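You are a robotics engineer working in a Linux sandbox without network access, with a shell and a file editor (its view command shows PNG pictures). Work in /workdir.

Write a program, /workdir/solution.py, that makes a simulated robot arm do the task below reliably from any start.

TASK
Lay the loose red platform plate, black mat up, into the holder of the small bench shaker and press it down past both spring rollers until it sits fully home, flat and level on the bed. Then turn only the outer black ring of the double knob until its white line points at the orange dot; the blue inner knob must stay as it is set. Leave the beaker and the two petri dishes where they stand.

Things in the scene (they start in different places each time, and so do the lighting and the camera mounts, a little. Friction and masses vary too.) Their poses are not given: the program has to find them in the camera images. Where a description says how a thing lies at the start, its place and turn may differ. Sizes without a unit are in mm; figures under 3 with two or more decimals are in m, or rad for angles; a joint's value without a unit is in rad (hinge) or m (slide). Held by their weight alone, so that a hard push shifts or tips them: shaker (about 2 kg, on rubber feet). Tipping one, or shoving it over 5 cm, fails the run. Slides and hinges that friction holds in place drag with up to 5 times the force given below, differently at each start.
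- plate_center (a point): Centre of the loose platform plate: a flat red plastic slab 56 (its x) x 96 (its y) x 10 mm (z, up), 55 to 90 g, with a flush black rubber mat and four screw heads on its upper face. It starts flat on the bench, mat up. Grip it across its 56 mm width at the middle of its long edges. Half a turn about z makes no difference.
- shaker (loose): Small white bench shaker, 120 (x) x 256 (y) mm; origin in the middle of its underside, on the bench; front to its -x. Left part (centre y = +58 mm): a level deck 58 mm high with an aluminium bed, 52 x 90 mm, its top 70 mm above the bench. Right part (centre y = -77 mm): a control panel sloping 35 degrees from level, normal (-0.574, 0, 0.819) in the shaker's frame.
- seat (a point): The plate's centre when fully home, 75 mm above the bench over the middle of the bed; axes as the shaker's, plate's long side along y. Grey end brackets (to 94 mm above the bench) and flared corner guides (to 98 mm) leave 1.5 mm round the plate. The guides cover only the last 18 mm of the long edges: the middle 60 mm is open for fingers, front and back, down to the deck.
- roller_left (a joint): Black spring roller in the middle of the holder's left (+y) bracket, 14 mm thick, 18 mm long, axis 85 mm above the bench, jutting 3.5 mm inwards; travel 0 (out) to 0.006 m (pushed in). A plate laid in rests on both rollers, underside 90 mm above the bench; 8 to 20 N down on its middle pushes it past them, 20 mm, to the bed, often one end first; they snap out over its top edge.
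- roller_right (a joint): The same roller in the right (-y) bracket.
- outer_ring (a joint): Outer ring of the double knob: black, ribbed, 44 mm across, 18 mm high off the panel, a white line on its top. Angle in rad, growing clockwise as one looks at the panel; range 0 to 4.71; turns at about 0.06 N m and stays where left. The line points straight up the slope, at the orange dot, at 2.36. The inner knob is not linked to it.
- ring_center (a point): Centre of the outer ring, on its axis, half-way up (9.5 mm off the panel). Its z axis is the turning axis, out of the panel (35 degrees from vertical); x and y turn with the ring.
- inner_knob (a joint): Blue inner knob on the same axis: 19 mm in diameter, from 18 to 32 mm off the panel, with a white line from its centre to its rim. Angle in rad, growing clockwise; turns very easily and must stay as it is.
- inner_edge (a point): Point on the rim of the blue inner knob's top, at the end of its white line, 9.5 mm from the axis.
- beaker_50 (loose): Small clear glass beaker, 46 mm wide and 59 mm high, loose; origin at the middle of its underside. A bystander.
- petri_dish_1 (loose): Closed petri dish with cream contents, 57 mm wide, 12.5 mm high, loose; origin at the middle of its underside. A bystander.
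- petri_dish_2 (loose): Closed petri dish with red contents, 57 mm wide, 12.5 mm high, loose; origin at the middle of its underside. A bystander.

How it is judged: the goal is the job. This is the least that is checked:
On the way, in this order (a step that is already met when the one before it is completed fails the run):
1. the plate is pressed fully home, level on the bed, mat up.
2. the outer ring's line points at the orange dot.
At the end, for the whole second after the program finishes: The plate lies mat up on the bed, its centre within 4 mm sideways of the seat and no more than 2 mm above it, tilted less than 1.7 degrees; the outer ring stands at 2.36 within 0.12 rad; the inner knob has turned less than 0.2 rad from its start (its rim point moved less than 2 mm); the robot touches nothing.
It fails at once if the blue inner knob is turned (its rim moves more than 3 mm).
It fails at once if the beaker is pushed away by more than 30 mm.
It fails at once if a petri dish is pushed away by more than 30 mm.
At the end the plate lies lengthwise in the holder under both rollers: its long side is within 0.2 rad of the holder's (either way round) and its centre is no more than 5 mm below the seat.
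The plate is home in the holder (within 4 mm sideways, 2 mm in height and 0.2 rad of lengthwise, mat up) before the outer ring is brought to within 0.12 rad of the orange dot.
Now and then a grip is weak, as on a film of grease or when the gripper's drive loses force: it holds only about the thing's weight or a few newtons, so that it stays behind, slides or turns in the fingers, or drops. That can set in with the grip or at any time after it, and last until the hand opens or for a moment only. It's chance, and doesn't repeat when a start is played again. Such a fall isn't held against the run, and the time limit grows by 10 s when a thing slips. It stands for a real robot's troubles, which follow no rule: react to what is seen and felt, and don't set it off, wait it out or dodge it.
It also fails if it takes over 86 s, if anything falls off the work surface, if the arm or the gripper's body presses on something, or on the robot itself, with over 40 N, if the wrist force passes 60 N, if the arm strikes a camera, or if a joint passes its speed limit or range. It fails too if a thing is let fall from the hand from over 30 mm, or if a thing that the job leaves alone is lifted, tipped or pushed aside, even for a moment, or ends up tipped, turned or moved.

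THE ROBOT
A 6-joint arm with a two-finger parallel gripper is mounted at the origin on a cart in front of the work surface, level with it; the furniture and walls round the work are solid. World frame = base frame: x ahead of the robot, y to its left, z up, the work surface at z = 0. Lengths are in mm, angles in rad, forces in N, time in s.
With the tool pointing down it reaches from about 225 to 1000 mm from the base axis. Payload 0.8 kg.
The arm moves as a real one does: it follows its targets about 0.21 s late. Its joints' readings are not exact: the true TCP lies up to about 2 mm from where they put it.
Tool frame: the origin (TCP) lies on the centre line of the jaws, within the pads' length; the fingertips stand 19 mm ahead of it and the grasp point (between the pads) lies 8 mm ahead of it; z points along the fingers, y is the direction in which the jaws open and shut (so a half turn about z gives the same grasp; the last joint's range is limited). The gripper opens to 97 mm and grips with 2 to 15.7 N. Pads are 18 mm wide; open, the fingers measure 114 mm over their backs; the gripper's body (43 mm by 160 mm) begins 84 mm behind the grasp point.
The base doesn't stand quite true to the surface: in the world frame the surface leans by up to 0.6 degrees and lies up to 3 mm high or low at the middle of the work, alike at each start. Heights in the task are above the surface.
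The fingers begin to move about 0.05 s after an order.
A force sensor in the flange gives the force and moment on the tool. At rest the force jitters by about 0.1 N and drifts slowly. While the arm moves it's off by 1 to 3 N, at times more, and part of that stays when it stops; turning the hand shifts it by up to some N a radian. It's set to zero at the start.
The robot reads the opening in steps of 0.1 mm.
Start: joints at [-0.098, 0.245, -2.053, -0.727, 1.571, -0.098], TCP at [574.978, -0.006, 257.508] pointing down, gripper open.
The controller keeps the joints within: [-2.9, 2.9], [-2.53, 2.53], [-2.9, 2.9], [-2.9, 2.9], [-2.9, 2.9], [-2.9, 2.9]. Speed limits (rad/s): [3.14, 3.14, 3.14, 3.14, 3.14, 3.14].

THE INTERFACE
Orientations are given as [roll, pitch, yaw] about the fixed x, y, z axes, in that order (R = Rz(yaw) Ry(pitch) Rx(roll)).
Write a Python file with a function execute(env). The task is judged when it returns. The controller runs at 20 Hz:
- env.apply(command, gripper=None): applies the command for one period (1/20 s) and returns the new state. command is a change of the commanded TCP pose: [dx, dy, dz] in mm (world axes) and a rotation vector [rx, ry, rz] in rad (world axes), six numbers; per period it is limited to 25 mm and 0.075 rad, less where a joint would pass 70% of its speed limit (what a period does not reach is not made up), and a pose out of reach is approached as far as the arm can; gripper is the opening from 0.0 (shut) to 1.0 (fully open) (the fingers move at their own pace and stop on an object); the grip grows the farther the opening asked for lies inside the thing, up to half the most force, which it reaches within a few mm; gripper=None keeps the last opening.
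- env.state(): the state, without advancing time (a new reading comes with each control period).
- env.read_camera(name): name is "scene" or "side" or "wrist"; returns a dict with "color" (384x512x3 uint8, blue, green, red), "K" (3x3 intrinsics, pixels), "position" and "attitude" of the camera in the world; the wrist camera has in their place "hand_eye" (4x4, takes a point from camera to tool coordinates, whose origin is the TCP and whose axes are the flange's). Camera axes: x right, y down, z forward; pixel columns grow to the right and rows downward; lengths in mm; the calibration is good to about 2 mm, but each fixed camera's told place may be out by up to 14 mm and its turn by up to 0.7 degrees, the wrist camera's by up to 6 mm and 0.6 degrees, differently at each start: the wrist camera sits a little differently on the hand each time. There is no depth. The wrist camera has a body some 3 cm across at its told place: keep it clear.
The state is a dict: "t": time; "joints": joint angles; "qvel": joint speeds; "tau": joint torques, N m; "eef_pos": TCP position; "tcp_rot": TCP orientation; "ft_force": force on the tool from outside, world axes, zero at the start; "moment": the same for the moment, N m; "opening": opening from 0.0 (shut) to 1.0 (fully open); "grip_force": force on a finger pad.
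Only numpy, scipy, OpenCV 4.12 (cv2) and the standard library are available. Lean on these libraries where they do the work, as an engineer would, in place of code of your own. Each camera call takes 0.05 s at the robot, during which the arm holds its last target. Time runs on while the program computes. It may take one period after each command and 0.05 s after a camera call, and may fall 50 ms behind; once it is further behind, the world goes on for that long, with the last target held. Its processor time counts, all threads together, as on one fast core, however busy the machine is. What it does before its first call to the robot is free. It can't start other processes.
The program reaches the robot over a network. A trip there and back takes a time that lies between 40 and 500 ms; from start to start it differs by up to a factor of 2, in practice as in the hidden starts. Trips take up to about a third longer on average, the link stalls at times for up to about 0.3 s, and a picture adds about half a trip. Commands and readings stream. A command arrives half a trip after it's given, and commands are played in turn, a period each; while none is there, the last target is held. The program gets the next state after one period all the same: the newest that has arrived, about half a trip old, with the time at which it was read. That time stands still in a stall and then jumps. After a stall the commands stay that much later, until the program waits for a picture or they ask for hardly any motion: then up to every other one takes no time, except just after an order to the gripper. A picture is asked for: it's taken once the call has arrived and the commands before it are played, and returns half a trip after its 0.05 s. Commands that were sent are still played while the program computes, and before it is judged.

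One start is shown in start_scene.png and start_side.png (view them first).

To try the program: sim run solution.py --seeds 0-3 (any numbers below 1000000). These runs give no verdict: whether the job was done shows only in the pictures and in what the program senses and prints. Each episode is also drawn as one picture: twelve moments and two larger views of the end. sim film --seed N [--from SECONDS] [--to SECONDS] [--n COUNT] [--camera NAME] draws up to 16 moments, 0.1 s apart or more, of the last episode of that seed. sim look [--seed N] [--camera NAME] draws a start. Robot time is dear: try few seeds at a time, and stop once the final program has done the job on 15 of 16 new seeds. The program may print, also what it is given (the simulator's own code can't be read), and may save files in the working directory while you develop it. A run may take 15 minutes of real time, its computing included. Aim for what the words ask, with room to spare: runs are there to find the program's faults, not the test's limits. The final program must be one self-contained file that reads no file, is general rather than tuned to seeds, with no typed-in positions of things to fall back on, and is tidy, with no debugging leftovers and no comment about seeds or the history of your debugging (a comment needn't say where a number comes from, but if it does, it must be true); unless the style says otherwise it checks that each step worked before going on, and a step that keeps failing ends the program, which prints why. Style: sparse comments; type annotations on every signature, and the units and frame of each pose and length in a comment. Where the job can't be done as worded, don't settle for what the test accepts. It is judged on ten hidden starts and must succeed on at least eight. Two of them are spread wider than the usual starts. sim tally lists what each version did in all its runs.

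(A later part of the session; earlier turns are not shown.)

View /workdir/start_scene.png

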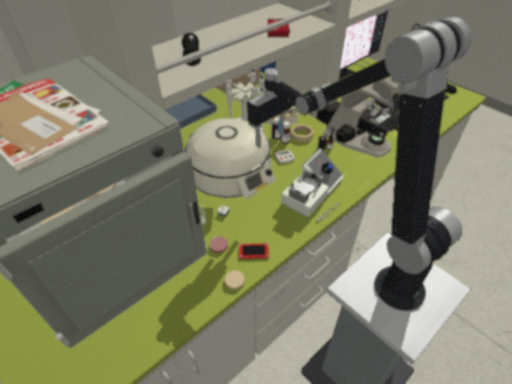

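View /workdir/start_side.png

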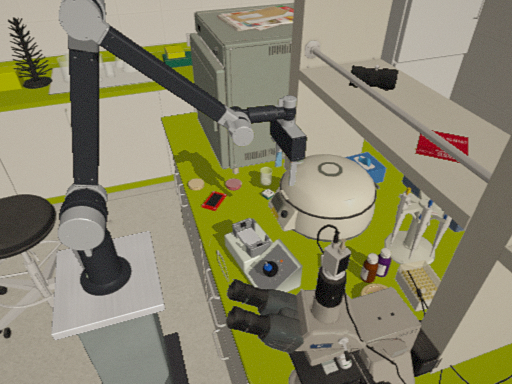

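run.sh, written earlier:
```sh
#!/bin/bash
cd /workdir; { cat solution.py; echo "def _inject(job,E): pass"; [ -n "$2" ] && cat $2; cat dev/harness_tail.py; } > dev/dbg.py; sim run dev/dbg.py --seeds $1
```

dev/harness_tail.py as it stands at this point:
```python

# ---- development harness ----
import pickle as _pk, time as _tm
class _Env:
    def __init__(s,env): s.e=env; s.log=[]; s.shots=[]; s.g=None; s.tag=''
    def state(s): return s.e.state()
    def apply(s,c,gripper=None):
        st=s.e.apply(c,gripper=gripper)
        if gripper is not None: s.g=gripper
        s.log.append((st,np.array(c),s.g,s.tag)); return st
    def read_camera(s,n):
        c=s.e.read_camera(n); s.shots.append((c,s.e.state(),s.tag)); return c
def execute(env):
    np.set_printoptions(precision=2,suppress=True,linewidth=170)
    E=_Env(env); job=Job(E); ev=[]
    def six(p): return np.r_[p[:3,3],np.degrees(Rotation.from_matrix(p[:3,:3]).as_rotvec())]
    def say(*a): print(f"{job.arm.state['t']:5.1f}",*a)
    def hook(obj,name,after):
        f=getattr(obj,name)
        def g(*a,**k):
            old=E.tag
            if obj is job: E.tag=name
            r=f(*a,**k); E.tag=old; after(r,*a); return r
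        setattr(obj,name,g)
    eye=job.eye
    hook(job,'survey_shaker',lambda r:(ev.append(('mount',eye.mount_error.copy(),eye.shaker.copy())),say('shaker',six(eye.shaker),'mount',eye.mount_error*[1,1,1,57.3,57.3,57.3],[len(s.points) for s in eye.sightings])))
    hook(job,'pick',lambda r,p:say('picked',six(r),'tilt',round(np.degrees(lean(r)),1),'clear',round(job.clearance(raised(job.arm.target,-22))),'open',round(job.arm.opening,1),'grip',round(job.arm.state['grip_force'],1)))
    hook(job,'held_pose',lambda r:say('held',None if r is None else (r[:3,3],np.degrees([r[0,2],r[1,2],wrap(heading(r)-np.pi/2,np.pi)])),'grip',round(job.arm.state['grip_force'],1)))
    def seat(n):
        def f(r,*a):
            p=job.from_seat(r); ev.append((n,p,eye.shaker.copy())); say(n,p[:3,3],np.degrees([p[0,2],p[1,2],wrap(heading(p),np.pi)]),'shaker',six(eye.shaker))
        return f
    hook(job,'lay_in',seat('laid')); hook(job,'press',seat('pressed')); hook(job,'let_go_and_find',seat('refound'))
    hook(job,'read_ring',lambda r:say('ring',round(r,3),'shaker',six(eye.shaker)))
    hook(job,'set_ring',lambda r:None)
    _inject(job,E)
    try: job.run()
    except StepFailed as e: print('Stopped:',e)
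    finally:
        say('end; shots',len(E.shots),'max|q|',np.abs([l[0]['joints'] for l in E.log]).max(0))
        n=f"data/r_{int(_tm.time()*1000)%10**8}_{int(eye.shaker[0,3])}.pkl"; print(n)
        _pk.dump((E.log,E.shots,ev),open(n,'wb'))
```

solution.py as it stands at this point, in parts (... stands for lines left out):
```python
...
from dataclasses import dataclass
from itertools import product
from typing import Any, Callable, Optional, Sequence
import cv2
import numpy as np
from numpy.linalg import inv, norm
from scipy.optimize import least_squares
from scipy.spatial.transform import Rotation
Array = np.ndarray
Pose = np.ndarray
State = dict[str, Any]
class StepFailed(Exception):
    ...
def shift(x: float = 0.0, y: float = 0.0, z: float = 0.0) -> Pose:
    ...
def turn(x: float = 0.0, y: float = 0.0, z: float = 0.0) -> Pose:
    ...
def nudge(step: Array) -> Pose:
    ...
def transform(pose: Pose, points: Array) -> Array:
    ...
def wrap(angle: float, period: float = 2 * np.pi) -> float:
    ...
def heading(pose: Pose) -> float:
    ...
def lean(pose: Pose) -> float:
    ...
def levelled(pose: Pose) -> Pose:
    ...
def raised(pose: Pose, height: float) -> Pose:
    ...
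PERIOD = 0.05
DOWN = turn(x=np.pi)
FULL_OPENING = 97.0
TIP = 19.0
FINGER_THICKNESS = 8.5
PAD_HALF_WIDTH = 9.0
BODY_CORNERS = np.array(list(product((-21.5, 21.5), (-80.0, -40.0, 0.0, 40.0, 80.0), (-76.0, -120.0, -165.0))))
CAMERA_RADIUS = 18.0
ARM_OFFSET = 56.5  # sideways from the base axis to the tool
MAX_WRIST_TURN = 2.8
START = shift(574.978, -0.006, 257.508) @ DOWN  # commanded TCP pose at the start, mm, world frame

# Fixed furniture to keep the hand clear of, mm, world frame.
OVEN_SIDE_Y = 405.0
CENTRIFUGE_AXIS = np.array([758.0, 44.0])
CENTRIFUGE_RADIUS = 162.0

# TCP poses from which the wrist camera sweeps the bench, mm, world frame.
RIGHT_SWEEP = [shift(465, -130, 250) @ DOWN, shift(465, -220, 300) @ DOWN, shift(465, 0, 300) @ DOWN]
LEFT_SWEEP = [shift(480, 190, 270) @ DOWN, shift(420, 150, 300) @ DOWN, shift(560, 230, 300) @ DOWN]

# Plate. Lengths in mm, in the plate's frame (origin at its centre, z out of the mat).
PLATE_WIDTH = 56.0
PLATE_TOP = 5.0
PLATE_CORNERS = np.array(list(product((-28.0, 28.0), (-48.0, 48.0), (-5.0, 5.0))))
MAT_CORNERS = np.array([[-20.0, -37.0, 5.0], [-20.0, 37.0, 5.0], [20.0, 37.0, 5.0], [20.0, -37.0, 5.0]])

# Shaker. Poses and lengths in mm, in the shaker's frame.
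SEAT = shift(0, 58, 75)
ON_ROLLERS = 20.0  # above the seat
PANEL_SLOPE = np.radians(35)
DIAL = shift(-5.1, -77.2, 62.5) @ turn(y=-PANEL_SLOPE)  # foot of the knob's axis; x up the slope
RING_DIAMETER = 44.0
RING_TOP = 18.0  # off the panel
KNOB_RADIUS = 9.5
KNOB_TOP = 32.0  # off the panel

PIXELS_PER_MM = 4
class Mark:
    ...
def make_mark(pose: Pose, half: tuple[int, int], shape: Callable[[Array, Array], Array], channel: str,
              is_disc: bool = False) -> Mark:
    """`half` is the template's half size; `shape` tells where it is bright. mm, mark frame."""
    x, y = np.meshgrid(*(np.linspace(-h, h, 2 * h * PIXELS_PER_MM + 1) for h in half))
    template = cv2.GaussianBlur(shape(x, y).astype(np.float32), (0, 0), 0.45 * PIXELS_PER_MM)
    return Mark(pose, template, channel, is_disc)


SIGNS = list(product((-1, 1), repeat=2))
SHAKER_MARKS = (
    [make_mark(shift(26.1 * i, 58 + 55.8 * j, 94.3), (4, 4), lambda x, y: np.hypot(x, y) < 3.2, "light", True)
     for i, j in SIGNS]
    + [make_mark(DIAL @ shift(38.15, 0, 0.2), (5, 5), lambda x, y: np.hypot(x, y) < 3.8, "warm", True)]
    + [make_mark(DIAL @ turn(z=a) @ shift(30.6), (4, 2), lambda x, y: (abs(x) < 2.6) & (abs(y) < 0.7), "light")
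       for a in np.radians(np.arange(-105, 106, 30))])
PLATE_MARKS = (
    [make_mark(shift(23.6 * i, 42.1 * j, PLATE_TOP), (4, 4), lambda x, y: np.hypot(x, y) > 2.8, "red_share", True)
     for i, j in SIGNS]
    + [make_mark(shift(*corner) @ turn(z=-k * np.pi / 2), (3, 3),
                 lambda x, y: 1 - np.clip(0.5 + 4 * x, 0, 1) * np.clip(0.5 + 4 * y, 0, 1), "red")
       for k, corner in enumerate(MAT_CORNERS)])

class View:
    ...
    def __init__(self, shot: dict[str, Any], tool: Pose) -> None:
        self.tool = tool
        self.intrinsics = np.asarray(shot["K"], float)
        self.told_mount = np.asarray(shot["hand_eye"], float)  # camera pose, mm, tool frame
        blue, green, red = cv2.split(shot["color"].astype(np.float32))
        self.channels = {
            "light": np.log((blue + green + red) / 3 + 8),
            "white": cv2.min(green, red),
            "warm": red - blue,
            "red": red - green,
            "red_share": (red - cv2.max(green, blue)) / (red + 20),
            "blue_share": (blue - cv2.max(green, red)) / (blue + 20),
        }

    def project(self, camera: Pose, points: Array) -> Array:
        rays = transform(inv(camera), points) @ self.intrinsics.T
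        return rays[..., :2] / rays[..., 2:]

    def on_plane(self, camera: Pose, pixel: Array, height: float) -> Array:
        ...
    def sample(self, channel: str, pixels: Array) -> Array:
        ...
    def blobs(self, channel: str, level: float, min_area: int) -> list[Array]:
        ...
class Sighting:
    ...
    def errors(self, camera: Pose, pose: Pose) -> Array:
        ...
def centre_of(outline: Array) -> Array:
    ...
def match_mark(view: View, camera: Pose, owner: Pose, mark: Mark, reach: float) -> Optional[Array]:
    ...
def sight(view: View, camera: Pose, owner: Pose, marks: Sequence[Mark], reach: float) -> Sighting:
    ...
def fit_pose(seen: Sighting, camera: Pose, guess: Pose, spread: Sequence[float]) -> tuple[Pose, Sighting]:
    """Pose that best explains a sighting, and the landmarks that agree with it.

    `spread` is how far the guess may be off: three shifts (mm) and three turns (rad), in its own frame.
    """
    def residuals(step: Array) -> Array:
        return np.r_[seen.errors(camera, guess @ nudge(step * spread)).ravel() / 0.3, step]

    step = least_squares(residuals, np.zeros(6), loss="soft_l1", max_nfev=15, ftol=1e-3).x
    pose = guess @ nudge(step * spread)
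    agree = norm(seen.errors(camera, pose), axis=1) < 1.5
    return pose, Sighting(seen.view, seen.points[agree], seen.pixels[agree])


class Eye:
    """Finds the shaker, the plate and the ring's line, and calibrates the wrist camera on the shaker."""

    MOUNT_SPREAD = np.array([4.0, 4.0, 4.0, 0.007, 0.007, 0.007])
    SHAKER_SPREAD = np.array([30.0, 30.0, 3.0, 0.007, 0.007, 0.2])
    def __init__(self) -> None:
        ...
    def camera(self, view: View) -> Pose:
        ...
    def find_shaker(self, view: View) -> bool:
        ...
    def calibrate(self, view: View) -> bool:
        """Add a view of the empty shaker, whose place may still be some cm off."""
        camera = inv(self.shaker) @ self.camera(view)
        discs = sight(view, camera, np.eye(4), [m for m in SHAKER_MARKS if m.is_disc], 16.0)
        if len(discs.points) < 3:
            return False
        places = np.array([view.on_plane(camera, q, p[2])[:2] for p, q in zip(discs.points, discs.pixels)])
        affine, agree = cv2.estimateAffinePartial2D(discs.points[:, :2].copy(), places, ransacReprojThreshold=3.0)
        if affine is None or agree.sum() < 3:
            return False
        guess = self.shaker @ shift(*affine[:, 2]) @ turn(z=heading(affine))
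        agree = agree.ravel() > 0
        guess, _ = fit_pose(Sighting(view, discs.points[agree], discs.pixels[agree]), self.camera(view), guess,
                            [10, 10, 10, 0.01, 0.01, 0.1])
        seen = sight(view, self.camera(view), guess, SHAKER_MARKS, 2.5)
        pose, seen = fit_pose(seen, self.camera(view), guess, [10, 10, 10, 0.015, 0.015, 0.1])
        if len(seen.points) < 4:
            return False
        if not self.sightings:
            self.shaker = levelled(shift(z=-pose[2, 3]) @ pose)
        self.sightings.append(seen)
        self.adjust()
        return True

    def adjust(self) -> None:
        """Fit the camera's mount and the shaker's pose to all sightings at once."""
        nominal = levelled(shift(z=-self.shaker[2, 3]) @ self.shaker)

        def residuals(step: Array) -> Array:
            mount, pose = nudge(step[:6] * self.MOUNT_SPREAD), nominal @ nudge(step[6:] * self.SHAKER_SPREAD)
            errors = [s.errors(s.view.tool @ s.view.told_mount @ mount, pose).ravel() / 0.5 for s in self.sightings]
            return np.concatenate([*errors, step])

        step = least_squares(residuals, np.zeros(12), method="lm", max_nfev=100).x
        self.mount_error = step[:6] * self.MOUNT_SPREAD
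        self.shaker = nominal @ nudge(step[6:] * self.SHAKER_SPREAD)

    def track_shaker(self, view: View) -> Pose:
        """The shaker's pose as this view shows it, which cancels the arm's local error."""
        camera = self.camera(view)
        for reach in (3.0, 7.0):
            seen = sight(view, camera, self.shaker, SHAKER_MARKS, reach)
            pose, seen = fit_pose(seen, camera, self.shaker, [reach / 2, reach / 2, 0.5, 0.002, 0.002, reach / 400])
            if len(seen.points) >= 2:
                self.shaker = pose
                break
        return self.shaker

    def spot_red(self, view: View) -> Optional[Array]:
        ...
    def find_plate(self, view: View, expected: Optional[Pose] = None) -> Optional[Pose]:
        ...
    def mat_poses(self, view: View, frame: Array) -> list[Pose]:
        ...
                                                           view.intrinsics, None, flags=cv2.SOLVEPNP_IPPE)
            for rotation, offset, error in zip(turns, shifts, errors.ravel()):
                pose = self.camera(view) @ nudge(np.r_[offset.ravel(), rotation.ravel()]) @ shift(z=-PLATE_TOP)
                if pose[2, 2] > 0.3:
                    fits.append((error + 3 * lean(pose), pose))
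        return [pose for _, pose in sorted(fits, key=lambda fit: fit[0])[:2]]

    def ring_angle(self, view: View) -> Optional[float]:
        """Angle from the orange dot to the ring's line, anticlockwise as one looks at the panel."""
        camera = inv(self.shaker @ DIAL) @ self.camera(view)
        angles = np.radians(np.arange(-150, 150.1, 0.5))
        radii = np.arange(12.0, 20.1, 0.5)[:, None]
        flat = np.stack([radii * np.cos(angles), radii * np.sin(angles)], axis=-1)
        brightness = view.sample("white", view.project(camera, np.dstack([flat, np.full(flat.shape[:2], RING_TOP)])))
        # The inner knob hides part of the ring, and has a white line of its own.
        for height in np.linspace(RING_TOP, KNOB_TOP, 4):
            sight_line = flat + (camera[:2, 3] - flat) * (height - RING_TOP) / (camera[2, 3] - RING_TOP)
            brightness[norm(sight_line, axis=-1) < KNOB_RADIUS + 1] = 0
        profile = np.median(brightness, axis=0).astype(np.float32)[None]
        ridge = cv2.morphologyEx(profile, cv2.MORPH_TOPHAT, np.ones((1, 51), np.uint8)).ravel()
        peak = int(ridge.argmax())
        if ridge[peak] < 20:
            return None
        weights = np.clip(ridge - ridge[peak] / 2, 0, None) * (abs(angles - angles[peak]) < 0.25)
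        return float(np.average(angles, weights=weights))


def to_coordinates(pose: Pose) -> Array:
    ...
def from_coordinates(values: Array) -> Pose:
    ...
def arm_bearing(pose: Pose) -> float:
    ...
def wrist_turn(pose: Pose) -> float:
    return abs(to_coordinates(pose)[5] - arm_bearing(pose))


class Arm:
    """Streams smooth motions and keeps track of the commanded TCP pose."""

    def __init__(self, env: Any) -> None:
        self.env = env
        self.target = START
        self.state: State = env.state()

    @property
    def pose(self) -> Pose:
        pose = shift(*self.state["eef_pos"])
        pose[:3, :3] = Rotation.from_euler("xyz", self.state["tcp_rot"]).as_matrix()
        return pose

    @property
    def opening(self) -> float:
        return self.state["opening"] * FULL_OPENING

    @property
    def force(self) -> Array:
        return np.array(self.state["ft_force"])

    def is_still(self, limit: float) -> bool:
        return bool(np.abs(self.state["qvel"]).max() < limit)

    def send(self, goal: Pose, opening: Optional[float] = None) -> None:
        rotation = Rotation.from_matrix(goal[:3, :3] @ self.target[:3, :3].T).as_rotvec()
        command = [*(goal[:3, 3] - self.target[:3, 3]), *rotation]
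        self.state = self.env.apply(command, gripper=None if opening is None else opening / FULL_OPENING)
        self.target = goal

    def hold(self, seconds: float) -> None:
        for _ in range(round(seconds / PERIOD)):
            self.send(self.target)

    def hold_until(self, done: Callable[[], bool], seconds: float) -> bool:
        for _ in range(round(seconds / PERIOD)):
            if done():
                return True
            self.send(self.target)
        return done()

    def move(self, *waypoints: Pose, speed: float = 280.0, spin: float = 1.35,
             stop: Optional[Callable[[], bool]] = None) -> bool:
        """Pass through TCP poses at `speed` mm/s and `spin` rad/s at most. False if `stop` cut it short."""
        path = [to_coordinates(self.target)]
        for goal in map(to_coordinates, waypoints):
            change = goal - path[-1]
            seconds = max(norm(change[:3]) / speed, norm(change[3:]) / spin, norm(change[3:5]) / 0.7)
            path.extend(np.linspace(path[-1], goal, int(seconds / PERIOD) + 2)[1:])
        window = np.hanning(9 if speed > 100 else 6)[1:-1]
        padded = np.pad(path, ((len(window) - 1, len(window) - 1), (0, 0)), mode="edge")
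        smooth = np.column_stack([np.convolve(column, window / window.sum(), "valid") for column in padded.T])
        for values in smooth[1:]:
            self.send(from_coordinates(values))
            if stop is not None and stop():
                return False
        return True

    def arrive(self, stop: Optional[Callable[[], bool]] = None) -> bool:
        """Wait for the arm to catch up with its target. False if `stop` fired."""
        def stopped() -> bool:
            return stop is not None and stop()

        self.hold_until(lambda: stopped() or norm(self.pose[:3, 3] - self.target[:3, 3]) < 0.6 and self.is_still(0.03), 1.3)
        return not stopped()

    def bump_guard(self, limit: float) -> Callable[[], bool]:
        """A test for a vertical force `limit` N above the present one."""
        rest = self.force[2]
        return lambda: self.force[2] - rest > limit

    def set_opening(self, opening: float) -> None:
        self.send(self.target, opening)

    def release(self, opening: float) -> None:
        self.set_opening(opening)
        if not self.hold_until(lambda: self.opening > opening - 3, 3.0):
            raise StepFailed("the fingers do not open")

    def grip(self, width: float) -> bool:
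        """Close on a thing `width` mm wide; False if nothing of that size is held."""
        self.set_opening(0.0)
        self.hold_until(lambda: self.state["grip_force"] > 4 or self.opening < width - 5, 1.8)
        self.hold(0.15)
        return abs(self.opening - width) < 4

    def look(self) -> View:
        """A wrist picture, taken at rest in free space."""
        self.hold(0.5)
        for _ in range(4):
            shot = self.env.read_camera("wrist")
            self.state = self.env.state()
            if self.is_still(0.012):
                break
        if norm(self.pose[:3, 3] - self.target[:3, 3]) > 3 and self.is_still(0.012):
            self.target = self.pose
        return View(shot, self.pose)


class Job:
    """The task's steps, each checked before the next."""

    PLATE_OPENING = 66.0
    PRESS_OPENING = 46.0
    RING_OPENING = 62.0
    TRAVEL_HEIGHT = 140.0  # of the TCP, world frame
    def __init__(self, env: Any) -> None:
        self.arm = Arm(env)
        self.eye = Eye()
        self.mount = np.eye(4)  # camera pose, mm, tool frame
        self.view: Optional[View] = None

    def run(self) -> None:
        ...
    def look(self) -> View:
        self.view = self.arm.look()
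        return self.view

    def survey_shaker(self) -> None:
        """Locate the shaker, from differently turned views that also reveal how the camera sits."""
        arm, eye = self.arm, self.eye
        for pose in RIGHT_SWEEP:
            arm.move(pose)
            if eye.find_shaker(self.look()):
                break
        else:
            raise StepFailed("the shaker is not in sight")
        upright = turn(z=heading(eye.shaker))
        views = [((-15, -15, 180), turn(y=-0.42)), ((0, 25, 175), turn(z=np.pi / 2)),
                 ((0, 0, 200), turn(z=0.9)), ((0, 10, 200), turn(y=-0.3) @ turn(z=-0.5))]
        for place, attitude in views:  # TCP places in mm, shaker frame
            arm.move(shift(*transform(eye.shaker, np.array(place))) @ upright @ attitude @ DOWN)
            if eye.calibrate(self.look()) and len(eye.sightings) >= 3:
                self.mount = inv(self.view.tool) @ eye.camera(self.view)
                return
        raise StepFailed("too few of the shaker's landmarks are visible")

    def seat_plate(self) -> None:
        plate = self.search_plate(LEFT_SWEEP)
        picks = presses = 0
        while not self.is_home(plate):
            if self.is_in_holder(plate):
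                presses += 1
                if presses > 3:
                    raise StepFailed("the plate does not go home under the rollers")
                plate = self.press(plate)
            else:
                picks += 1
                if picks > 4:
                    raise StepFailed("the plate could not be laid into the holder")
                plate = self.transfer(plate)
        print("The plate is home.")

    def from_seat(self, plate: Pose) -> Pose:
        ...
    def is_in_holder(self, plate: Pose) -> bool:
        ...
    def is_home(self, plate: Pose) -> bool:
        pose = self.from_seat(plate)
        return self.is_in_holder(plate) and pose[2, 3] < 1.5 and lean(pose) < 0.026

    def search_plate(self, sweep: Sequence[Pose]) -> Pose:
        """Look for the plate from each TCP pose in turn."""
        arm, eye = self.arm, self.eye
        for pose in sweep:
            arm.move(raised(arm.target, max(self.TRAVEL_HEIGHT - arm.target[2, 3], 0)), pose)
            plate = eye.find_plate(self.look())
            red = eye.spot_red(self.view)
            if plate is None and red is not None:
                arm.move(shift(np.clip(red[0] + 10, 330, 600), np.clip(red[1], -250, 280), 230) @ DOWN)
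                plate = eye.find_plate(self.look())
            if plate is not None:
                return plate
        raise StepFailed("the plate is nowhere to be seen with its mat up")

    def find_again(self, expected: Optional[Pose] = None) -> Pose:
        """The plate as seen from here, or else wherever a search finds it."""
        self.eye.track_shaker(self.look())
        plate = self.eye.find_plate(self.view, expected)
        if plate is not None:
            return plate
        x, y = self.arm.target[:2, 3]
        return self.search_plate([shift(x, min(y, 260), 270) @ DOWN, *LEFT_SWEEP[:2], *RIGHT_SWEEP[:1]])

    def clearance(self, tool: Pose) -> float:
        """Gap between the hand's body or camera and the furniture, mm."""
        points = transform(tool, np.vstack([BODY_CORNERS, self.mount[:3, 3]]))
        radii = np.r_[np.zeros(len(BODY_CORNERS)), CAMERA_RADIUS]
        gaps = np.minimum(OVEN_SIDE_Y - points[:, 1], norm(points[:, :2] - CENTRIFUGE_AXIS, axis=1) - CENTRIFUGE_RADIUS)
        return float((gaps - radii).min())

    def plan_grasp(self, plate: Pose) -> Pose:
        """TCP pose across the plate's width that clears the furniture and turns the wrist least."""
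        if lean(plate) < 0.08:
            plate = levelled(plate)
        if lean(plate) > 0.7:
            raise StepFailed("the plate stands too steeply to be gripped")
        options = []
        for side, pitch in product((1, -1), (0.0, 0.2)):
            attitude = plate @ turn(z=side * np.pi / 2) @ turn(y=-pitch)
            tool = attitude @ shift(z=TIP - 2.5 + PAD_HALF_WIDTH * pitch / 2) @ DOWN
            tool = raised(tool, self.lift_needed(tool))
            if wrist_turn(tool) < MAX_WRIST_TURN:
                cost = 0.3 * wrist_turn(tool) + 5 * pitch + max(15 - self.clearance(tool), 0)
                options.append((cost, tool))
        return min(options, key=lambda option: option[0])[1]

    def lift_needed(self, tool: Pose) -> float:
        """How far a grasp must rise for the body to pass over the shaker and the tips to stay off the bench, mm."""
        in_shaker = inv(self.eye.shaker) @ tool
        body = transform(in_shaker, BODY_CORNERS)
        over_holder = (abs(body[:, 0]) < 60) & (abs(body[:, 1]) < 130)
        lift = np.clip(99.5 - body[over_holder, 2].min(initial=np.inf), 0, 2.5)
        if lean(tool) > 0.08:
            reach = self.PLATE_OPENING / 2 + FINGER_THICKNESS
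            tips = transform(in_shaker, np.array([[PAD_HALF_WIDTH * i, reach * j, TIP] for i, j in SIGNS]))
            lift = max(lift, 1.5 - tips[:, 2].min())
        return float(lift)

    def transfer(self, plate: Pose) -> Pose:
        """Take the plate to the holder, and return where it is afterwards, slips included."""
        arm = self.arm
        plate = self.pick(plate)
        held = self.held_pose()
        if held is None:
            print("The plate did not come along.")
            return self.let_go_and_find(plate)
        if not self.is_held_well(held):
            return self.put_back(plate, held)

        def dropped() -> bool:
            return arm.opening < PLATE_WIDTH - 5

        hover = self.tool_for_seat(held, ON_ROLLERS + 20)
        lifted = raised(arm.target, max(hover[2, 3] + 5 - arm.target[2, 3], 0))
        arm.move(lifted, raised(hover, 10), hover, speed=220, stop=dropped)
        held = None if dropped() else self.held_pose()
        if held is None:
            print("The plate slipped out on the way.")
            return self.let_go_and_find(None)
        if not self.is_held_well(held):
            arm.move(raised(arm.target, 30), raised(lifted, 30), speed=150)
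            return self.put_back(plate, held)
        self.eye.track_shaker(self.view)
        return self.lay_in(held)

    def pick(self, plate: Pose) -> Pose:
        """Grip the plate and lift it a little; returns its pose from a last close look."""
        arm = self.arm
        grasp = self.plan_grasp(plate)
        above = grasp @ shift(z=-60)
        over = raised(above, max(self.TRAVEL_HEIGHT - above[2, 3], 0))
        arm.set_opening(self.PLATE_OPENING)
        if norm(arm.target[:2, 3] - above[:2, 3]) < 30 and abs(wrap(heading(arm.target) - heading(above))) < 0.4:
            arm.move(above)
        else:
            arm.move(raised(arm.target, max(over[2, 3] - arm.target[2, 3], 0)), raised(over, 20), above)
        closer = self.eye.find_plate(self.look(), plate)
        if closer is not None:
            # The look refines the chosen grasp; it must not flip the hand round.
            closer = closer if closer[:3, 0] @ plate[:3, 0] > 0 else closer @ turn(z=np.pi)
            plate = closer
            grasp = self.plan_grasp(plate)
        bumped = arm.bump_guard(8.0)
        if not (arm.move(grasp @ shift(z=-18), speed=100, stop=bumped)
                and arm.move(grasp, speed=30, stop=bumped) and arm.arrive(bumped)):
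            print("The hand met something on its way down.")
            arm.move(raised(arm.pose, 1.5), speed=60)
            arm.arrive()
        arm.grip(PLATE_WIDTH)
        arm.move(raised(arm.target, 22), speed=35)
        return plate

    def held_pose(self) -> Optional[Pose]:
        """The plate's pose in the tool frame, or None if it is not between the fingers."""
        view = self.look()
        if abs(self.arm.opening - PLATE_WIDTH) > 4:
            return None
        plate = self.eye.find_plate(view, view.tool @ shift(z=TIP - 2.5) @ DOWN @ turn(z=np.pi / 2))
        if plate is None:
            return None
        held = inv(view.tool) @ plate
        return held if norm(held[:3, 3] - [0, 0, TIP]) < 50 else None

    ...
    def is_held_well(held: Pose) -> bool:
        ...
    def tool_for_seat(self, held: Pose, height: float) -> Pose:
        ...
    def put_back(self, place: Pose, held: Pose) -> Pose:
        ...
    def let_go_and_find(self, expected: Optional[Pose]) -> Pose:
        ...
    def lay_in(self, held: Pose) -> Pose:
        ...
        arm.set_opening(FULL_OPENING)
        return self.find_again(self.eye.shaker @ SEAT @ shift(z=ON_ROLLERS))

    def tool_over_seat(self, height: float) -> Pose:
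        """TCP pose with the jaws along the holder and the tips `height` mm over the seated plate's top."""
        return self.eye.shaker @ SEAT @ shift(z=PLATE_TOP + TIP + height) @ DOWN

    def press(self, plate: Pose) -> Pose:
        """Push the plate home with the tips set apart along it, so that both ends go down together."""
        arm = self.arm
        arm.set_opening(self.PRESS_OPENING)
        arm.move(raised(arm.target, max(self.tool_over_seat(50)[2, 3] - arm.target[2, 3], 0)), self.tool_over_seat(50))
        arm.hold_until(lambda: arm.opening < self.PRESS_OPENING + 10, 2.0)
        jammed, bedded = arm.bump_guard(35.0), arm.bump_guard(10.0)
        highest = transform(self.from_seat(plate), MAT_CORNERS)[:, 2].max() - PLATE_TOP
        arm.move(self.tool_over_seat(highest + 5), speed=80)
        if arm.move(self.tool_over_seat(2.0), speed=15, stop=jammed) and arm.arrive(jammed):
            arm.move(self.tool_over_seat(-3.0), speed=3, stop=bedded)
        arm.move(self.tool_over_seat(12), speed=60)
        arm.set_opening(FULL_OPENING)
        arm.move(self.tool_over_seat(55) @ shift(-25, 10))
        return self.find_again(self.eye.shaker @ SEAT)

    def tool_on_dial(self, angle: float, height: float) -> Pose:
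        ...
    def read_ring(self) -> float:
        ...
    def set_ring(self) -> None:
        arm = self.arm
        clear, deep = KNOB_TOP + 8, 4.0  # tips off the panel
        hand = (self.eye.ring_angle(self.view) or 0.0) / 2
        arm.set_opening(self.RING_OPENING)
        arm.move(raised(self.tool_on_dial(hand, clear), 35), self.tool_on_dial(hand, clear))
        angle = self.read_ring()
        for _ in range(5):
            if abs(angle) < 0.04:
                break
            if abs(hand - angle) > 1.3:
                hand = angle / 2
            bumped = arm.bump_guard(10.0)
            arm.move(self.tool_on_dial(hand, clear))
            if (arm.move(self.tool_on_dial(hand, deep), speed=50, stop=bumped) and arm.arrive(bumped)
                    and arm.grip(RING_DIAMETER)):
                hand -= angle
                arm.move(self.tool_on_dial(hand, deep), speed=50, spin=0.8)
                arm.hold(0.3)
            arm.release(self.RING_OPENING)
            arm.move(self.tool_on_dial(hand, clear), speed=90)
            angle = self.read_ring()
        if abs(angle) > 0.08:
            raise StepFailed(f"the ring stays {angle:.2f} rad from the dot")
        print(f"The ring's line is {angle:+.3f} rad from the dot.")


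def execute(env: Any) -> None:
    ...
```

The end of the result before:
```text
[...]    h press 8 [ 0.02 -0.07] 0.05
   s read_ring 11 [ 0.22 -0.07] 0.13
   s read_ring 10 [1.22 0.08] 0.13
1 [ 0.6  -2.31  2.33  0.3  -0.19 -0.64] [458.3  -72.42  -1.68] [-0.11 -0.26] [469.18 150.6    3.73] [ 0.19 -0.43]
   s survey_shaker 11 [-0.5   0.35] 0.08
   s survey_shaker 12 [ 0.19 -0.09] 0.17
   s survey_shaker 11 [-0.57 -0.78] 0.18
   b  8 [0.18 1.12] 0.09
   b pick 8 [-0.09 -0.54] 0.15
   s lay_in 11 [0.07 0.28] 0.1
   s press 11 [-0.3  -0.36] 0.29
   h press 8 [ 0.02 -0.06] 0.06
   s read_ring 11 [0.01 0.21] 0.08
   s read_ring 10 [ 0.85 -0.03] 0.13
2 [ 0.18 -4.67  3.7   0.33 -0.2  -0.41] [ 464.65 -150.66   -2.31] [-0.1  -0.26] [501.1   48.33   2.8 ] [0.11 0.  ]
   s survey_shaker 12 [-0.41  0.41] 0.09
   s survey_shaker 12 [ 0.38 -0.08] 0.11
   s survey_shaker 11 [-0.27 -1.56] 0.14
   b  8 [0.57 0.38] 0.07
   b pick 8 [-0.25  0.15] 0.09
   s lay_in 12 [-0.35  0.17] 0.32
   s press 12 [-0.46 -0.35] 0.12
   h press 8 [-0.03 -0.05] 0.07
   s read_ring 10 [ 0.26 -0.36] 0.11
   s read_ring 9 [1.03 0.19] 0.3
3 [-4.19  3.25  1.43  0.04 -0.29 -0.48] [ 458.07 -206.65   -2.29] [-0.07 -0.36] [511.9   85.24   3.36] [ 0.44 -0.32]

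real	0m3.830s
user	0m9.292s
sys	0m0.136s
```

```bash
cd /workdir; python3 - <<'E'
s=open('solution.py').read()
def rep(a,b,n=1):
    global s
    assert s.count(a)>=1,a
    s=s.replace(a,b)
def between(a,b,new):
    global s
    i=s.index(a);j=s.index(b,i);s=s[:i]+new+s[j:]
rep("CAMERA_RADIUS = 18.0\n","CAMERA_RADIUS = 18.0\nWRIST_CENTRE = np.array([0.0, 0.0, -192.0])\nWRIST_RADIUS = 28.0\n")
between("# Fixed furniture","# TCP poses from which",'''# The fixed workplace, mm, world frame.
BENCH_Z = -1.8  # the surface's height as the joints report it
WALL_CORNERS = np.array([[462.0, 361.0], [435.0, 378.0], [728.0, 278.0]])  # oven, its handle, pillar: solid to +x +y
CENTRIFUGE_AXIS = np.array([758.0, 44.0])
CENTRIFUGE_RADIUS = 162.0
TURNING_Y = 245.0  # to the right of this line the hand can spin without reaching the oven

''')
rep("shift(560, 230, 300)","shift(570, 230, 260)")
rep("[[-20.0, -37.0, 5.0], [-20.0, 37.0, 5.0], [20.0, 37.0, 5.0], [20.0, -37.0, 5.0]]","[[-19.8, -36.7, 5.0], [-19.8, 36.7, 5.0], [19.8, 36.7, 5.0], [19.8, -36.7, 5.0]]")
rep("23.6 * i, 42.1 * j","23.45 * i, 42.0 * j")
rep("58 + 55.8 * j, 94.3","58 + 55.65 * j, 94.8")
rep("shift(-5.1, -77.2, 62.5)","shift(-5.2, -77.3, 62.9)")
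rep("[30.0, 30.0, 3.0, 0.007, 0.007, 0.2]","[30.0, 30.0, 1.0, 0.007, 0.007, 0.2]")
rep('''            "blue_share": (blue - cv2.max(green, red)) / (blue + 20),
''','''            "blue_share": (blue - cv2.max(green, red)) / (blue + 20),
            "bench": (green - blue - cv2.max(red - green, 0)) / (green + 10),
''')
rep('''            self.shaker = levelled(shift(z=-pose[2, 3]) @ pose)
''','''            self.shaker = pose
''')
between("        nominal = levelled(shift(z=-self.shaker","        step = least_squares(residuals, np.zeros(12)",'''        nominal = levelled(raised(self.shaker, BENCH_Z - self.shaker[2, 3]))

        def residuals(step: Array) -> Array:
            mount, pose = nudge(step[:6] * self.MOUNT_SPREAD), nominal @ nudge(step[6:] * self.SHAKER_SPREAD)
            terms = [step]
            for seen in self.sightings:
                # The arm's own error moves all landmarks of a view together, so that part counts less.
                errors = seen.errors(seen.view.tool @ seen.view.told_mount @ mount, pose)
                terms += [errors.mean(axis=0) / 0.7, (errors - errors.mean(axis=0)).ravel() / 0.35]
            return np.concatenate(terms)

''')
rep("[reach / 2, reach / 2, 0.5, 0.002, 0.002, reach / 400]","[reach / 2, reach / 2, 0.5, 0.001, 0.001, reach / 400]")
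rep('''    def ring_angle(self''','''    def bare_bench(self, views: Sequence[View], points: Array) -> Array:
        """Which of a grid of points (mm, world frame) show the bench's own colour in any view."""
        bare = np.zeros(points.shape[:2], bool)
        for view in views:
            level = 0.78 * np.percentile(view.channels["bench"][::4, ::4], 80)
            bare |= cv2.medianBlur(view.sample("bench", view.project(self.camera(view), points)), 3) > level
        return bare

    def ring_angle(self''')
rep("and self.is_still(0.03), 1.3)","and self.is_still(0.03), 2.0)")
rep('''        self.hold_until(lambda: stopped() or norm(self.pose[:3, 3] - self.target[:3, 3]) < 0.6 and self.is_still(0.03), 2.0)
''','''        def there() -> bool:
            return norm(self.pose[:3, 3] - self.target[:3, 3]) < 0.7 and self.is_still(0.03)

        self.hold_until(lambda: stopped() or there(), 1.8)
''')
rep('''    def bump_guard(self''','''    def travel(self, goal: Pose, height: float, speed: float = 280.0, stop: Optional[Callable[[], bool]] = None) -> None:
        """Rise to TCP `height` (mm, world frame), cross over, turning only clear of the oven, and descend to `goal`."""
        start, end = (raised(pose, max(height - pose[2, 3], 0)) for pose in (self.target, goal))
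        clear_start, clear_end = (shift(y=min(TURNING_Y - pose[1, 3], 0)) @ pose for pose in (start, end))
        self.move(start, clear_start, clear_end, end, goal, speed=speed, stop=stop)

    def rub(self, offset: Array, rest: float, force: float) -> None:
        """Slide by `offset` (x, y in mm, world frame), keeping the vertical force `force` N above `rest`."""
        steps = int(norm(offset) / (25.0 * PERIOD)) + 1
        for _ in range(steps):
            rise = np.clip(0.1 * (self.force[2] - rest - force), -1.0, 3.0) * PERIOD
            self.send(shift(*offset / steps, rise) @ self.target)
        self.hold(0.3)

    def bump_guard(self''')
rep('''            change = goal - path[-1]
''','''            change = goal - path[-1]
            if norm(change) < 1e-6:
                continue
''')
rep('''        self.hold_until(lambda: self.state["grip_force"] > 4 or self.opening < width - 5, 1.8)
''','''        self.hold_until(lambda: self.opening < width + 2 and self.state["grip_force"] > 4 or self.opening < width - 5, 2.0)
''')
rep("        self.view: Optional[View] = None\n","        self.views: list[View] = []\n")
rep('''        self.view = self.arm.look()
        return self.view
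''','''        self.views.append(self.arm.look())
        return self.views[-1]
''')
s=s.replace("self.view)","self.views[-1])").replace("self.view,","self.views[-1],").replace("inv(self.view.tool)","inv(self.views[-1].tool)")
rep("rays = transform(inv(camera), points)","rays = transform(inv(camera), points)")
between("        picks = presses = 0",'        print("The plate is home.")','''        slides = picks = presses = 0
        while not self.is_home(plate):
            if self.is_in_holder(plate):
                if presses == 3:
                    raise StepFailed("the plate does not go home under the rollers")
                plate = self.press(plate, presses)
                presses += 1
            elif self.clearance(self.plan_grasp(plate)) < 4:
                if slides == 3:
                    raise StepFailed("the plate could not be slid away from the furniture")
                plate = self.slide_clear(plate)
                slides += 1
            else:
                if picks == 4:
                    raise StepFailed("the plate could not be laid into the holder")
                plate = self.transfer(plate)
                picks += 1
''')
rep("pose[2, 3] < 1.5 and lean(pose) < 0.026","pose[2, 3] < 2.0 and lean(pose) < 0.03")
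rep("arm.move(raised(arm.target, max(self.TRAVEL_HEIGHT - arm.target[2, 3], 0)), pose)","arm.travel(pose, self.TRAVEL_HEIGHT)")
rep("np.clip(red[1], -250, 280), 230)","np.clip(red[1], -250, TURNING_Y), 230)")
rep("shift(x, min(y, 260), 270)","shift(x, min(y, TURNING_Y), 260)")
between("    def clearance(","    def plan_grasp",'''    def clearance(self, tool: Pose) -> float:
        """Gap between the hand's body, wrist or camera and the furniture, mm."""
        points = transform(tool, np.vstack([BODY_CORNERS, WRIST_CENTRE, self.mount[:3, 3]]))[:, :2]
        radii = np.r_[np.zeros(len(BODY_CORNERS)), WRIST_RADIUS, CAMERA_RADIUS]
        to_walls = (WALL_CORNERS - points[:, None]).max(axis=2).min(axis=1)
        to_centrifuge = norm(points - CENTRIFUGE_AXIS, axis=1) - CENTRIFUGE_RADIUS
        return float((np.minimum(to_walls, to_centrifuge) - radii).min())

    def plan_slide(self, plate: Pose) -> Array:
        """Shortest shift (x, y in mm, world frame) over bare bench after which the plate can be gripped."""
        cell, reach = 2.0, 200.0
        span = np.arange(-reach, reach, cell)
        grid = np.dstack([*np.meshgrid(span, span), np.full((len(span),) * 2, -PLATE_TOP)]) + plate[:3, 3]

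        def footprint(half_x: float, half_y: float, *poses: Pose) -> Array:
            corners = np.vstack([transform(pose, np.array([[half_x * i, half_y * j, 0] for i, j in SIGNS])) for pose in poses])
            cells = np.rint((corners[:, :2] - plate[:2, 3] + reach) / cell).astype(np.int32)
            return cv2.fillConvexPoly(np.zeros(grid.shape[:2], np.uint8), cv2.convexHull(cells), 1) > 0

        taken = ~self.eye.bare_bench(self.views, grid) & ~footprint(33, 53, plate)
        for offset in sorted(map(np.array, product(range(-105, 46, 15), range(-100, 1, 10))), key=norm):
            goal = shift(*offset) @ plate
            needed = footprint(32, 52, plate, goal) | footprint(47, 14, goal)
            if not (needed & taken).any() and self.clearance(self.plan_grasp(goal)) > 12:
                return offset
        raise StepFailed("the plate lies too near the furniture to be gripped, with no room to slide it")

    def slide_clear(self, plate: Pose) -> Pose:
        """Drag the plate by its rubber mat to where the hand has room to grip it."""
        print("The plate lies too near the furniture; sliding it clear.")
        arm = self.arm
        offset = self.plan_slide(plate)
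        touches = [shift(*plate[:3, 3]) @ shift(0, -inset, PLATE_TOP + TIP) @ turn(z=yaw) @ DOWN
                   for yaw, inset in product((-np.pi / 2, 0.0, np.pi / 2), (0, 5, 10))]
        touch = max(touches, key=lambda tool: min(self.clearance(tool), 10))
        if self.clearance(touch) < 3:
            raise StepFailed("the hand cannot reach the plate past the furniture")
        arm.set_opening(self.SLIDE_OPENING)
        arm.travel(raised(touch, 50), self.TRAVEL_HEIGHT)
        arm.arrive()
        rest, touched = arm.force[2], arm.bump_guard(3.0)
        arm.move(raised(touch, 4), speed=60)
        arm.arrive(touched)
        arm.move(raised(touch, -4), speed=3, stop=touched)
        arm.rub(offset, rest, 8.0)
        arm.move(raised(arm.target, 12), speed=35)
        arm.set_opening(self.PLATE_OPENING)
        arm.move(raised(arm.target, 70))
        return self.find_again(shift(*offset) @ plate)

''')
rep("TIP - 2.5 + PAD","TIP - 2.0 + PAD")
rep("shift(z=TIP - 2.5) @ DOWN @ turn","shift(z=TIP - 2.0) @ DOWN @ turn")
rep("    PRESS_OPENING = 46.0\n","    SLIDE_OPENING = 24.0\n    PRESS_OPENING = 46.0\n")
between("        hover = self.tool_for_seat(held, ON_ROLLERS + 20)","        held = None if dropped()",'''        hover = self.tool_for_seat(held, ON_ROLLERS + 20)
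        arm.travel(hover, hover[2, 3] + 8, speed=220, stop=dropped)
''')
rep('''            arm.move(raised(arm.target, 30), raised(lifted, 30), speed=150)
''','''            arm.travel(raised(lifted, 100), hover[2, 3] + 30, speed=150)
''')
rep('''        plate = self.pick(plate)
''','''        plate = self.pick(plate)
        lifted = arm.target
''')
between("        over = raised(above, max(","        closer = self.eye.find_plate",'''        arm.set_opening(self.PLATE_OPENING)
        change = to_coordinates(above) - to_coordinates(arm.target)
        if norm(change[:2]) < 30 and norm(change[3:]) < 0.3:
            arm.move(above)
        else:
            arm.travel(above, self.TRAVEL_HEIGHT)
''')
rep('''    def press(self, plate: Pose) -> Pose:
        """Push the plate home with the tips set apart along it, so that both ends go down together."""
''','''    def press(self, plate: Pose, tries: int) -> Pose:
        """Push the plate home, the tips set apart along it so that both ends go down; harder after failed tries."""
''')
rep("arm.move(raised(arm.target, max(self.tool_over_seat(50)[2, 3] - arm.target[2, 3], 0)), self.tool_over_seat(50))","arm.travel(self.tool_over_seat(50), self.TRAVEL_HEIGHT)")
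rep("arm.bump_guard(10.0)\n        highest","arm.bump_guard(8.0 + 8.0 * tries)\n        highest")
rep("self.tool_over_seat(-3.0), speed=3, stop=bedded)","self.tool_over_seat(-2.0 - tries), speed=3, stop=bedded)\n            arm.hold_until(bedded, 0.4)")
open('solution.py','w').write(s)
h=open('dev/harness_tail.py').read()
h=h.replace("hook(job,'lay_in'","hook(job,'slide_clear',lambda r,p:say('slid',six(p),'->',six(r))); hook(job,'plan_slide',lambda r,p:say('plan',r)); hook(job,'lay_in'")
open('dev/harness_tail.py','w').write(h)
E
sed -i "s/=='drag'/=='slide_clear'/" dev/cal.py; grep -n "self\.view\b" solution.py; dev/run.sh 0,30,75,92
```

```text
191:        return self.view.project(inv(pose) @ camera, self.points) - self.pixels
seed 0: ran (57.63 s, 0.07 s of it while the program computed)
  peaks (forces smoothed over 0.04 s; joint_speed as a share of its limit): {'wrist_N': 14.96, 'joint_speed': 0.52}
  printed:
      6.0 shaker [ 466.59 -173.28   -1.97    0.21   -0.21  -10.07] mount [-3.36 -3.27  0.71  0.42  0.29  0.04] [9, 11, 10]
    The plate lies too near the furniture; sliding it clear.
     10.0 plan [-30 -60]
     22.0 slid [612.93 328.83   4.72   0.08  -0.65  83.18] -> [582.09 271.46   5.1   -0.54  -0.14  83.24]
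     30.5 picked [580.61 271.3    4.16   0.39   0.41  83.39] tilt 0.5 clear 10 open 56.1 grip 7.8
     31.4 held (array([-0.39, -0.12, 17.65]), array([10.92, -0.01, -0.04])) grip 7.8
     34.9 held (array([-0.38, -0.12, 17.6 ]), array([10.97,  0.  , -0.05])) grip 7.8
     39.7 laid [-0.3  -0.96 19.76] [-0.33  0.76 -0.54] shaker [ 466.81 -173.03   -2.05    0.2    -0.22  -10.08]
     47.8 pressed [-1.16 -0.29  0.29] [-0.09 -0.15 -0.07] shaker [ 466.19 -173.39   -1.83    0.21   -0.24  -10.12]
    The plate is home.
     49.9 ring 1.436 shaker [ 466.07 -173.44   -2.15    0.22   -0.24  -10.05]
     56.2 ring 0.025 shaker [ 466.42 -172.85   -1.81    0.21   -0.24  -10.12]
    The ring's line is +0.025 rad from the dot.
     56.2 end; shots 14 max|q| [0.78 0.89 2.61 2.39 1.91 2.72]
    data/r_24628962_466.pkl
seed 30: ran (53.53 s)
  peaks (forces smoothed over 0.04 s; joint_speed as a share of its limit): {'wrist_N': 15.83, 'joint_speed': 0.6}
  printed:
      5.7 shaker [ 456.66 -150.66   -2.2     0.24   -0.12    1.59] mount [-0.99 -3.79 -2.99 -0.1   0.14  0.04] [11, 12, 11]
    The plate lies too near the furniture; sliding it clear.
      8.0 plan [-15 -40]
     18.8 slid [589.67 312.89   4.41   0.22  -0.67  68.69] -> [572.65 275.24   5.18  -0.4   -0.09  68.94]
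     26.9 picked [570.97 275.67   4.19   0.39   0.62  69.  ] tilt 0.7 clear 10 open 56.1 grip 7.8
     27.7 held (array([-0.47,  0.08, 17.61]), array([10.84,  0.11, -0.03])) grip 7.8
     31.1 held (array([-0.46,  0.08, 17.58]), array([10.87,  0.05, -0.05])) grip 7.9
     35.8 laid [-0.6  -0.46 19.59] [-0.59  0.48 -0.56] shaker [ 456.02 -150.88   -1.93    0.24   -0.13    1.48]
     43.7 pressed [-0.98 -0.11  0.58] [-0.24 -0.2  -0.42] shaker [ 456.1  -151.29   -1.95    0.27   -0.15    1.55]
    The plate is home.
     45.9 ring 1.333 shaker [ 456.47 -150.93   -2.23    0.28   -0.15    1.64]
     52.1 ring 0.018 shaker [ 456.77 -150.55   -2.02    0.27   -0.15    1.55]
    The ring's line is +0.018 rad from the dot.
     52.1 end; shots 12 max|q| [0.8  0.86 2.61 2.29 2.01 2.48]
    data/r_24629660_456.pkl
seed 75: ran (50.07 s, 0.1 s of it while the program computed)
  peaks (forces smoothed over 0.04 s; joint_speed as a share of its limit): {'wrist_N': 18.86, 'joint_speed': 0.56}
  printed:
      5.7 shaker [ 455.38 -189.67   -1.8     0.24    0.07    3.44] mount [ 2.31 -5.2  -2.26 -0.08 -0.19 -0.11] [10, 12, 10]
    The plate lies too near the furniture; sliding it clear.
      9.7 plan [  0 -30]
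     19.6 slid [618.39 299.1    4.66  -0.87  -0.33 116.91] -> [617.68 271.66   5.04   0.07  -0.17 -63.01]
     25.7 picked [616.54 272.33   4.13   0.02   0.23 -62.95] tilt 0.2 clear 16 open 56.1 grip 7.8
     26.4 held (array([-0.02, -0.23, 17.78]), array([11.3 ,  0.44,  0.11])) grip 7.8
     30.2 held (array([ 0.1 , -0.2 , 17.58]), array([11.17,  0.37,  0.07])) grip 7.8
     34.8 laid [-0.52 -1.   19.56] [-0.24  1.33 -0.7 ] shaker [ 455.01 -189.24   -2.24    0.23    0.06    3.37]
     41.1 pressed [-1.44  0.15  0.03] [-0.18 -0.08 -0.05] shaker [ 455.22 -189.91   -1.74    0.23    0.05    3.45]
    The plate is home.
     43.4 ring 0.791 shaker [ 455.4  -189.39   -1.8     0.23    0.05    3.38]
     48.7 ring 0.015 shaker [ 455.51 -189.18   -1.72    0.23    0.05    3.37]
    The ring's line is +0.015 rad from the dot.
     48.7 end; shots 16 max|q| [0.86 0.84 2.55 2.15 2.05 2.12]
    data/r_24627041_455.pkl
seed 92: ran (48.43 s, 0.06 s of it while the program computed)
  peaks (forces smoothed over 0.04 s; joint_speed as a share of its limit): {'wrist_N': 19.38, 'joint_speed': 0.52}
  printed:
      5.6 shaker [ 465.41 -200.14   -2.13    0.16   -0.12   -3.83] mount [-0.96  2.3  -1.64 -0.01 -0.25 -0.17] [10, 12, 11]
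    The plate lies too near the furniture; sliding it clear.
      8.0 plan [  0 -30]
     17.9 slid [573.93 302.95   4.47  -0.41  -0.61 115.19] -> [572.55 275.56   5.29   0.07  -0.22 -64.54]
     24.0 picked [570.87 276.54   4.7    0.68   0.11 -64.54] tilt 0.7 clear 11 open 56.1 grip 7.8
     24.7 held (array([ 0.  , -0.41, 17.53]), array([10.99,  0.42,  0.12])) grip 7.8
     28.2 held (array([ 0.03, -0.41, 17.48]), array([10.94,  0.49,  0.14])) grip 7.8
     33.2 laid [ 0.24 -0.61 19.75] [-0.44  0.46 -0.52] shaker [ 464.99 -199.93   -2.24    0.16   -0.12   -3.84]
     39.6 pressed [-0.71  0.14  0.23] [-0.13 -0.12 -0.62] shaker [ 465.03 -200.57   -1.84    0.16   -0.13   -3.86]
    The plate is home.
     41.8 ring 0.812 shaker [ 465.35 -200.22   -2.06    0.16   -0.13   -3.85]
     47.0 ring 0.014 shaker [ 465.59 -200.06   -1.72    0.16   -0.13   -3.87]
    The ring's line is +0.014 rad from the dot.
     47.0 end; shots 12 max|q| [0.85 0.85 2.55 2.23 1.99 2.  ]
    data/r_24626566_465.pkl
seed 0 drawn, picture: /workdir/pics/film_13_0.png
seed 30 drawn, picture: /workdir/pics/film_13_30.png
seed 75 drawn, picture: /workdir/pics/film_13_75.png
seed 92 drawn, picture: /workdir/pics/film_13_92.png
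4 run
```

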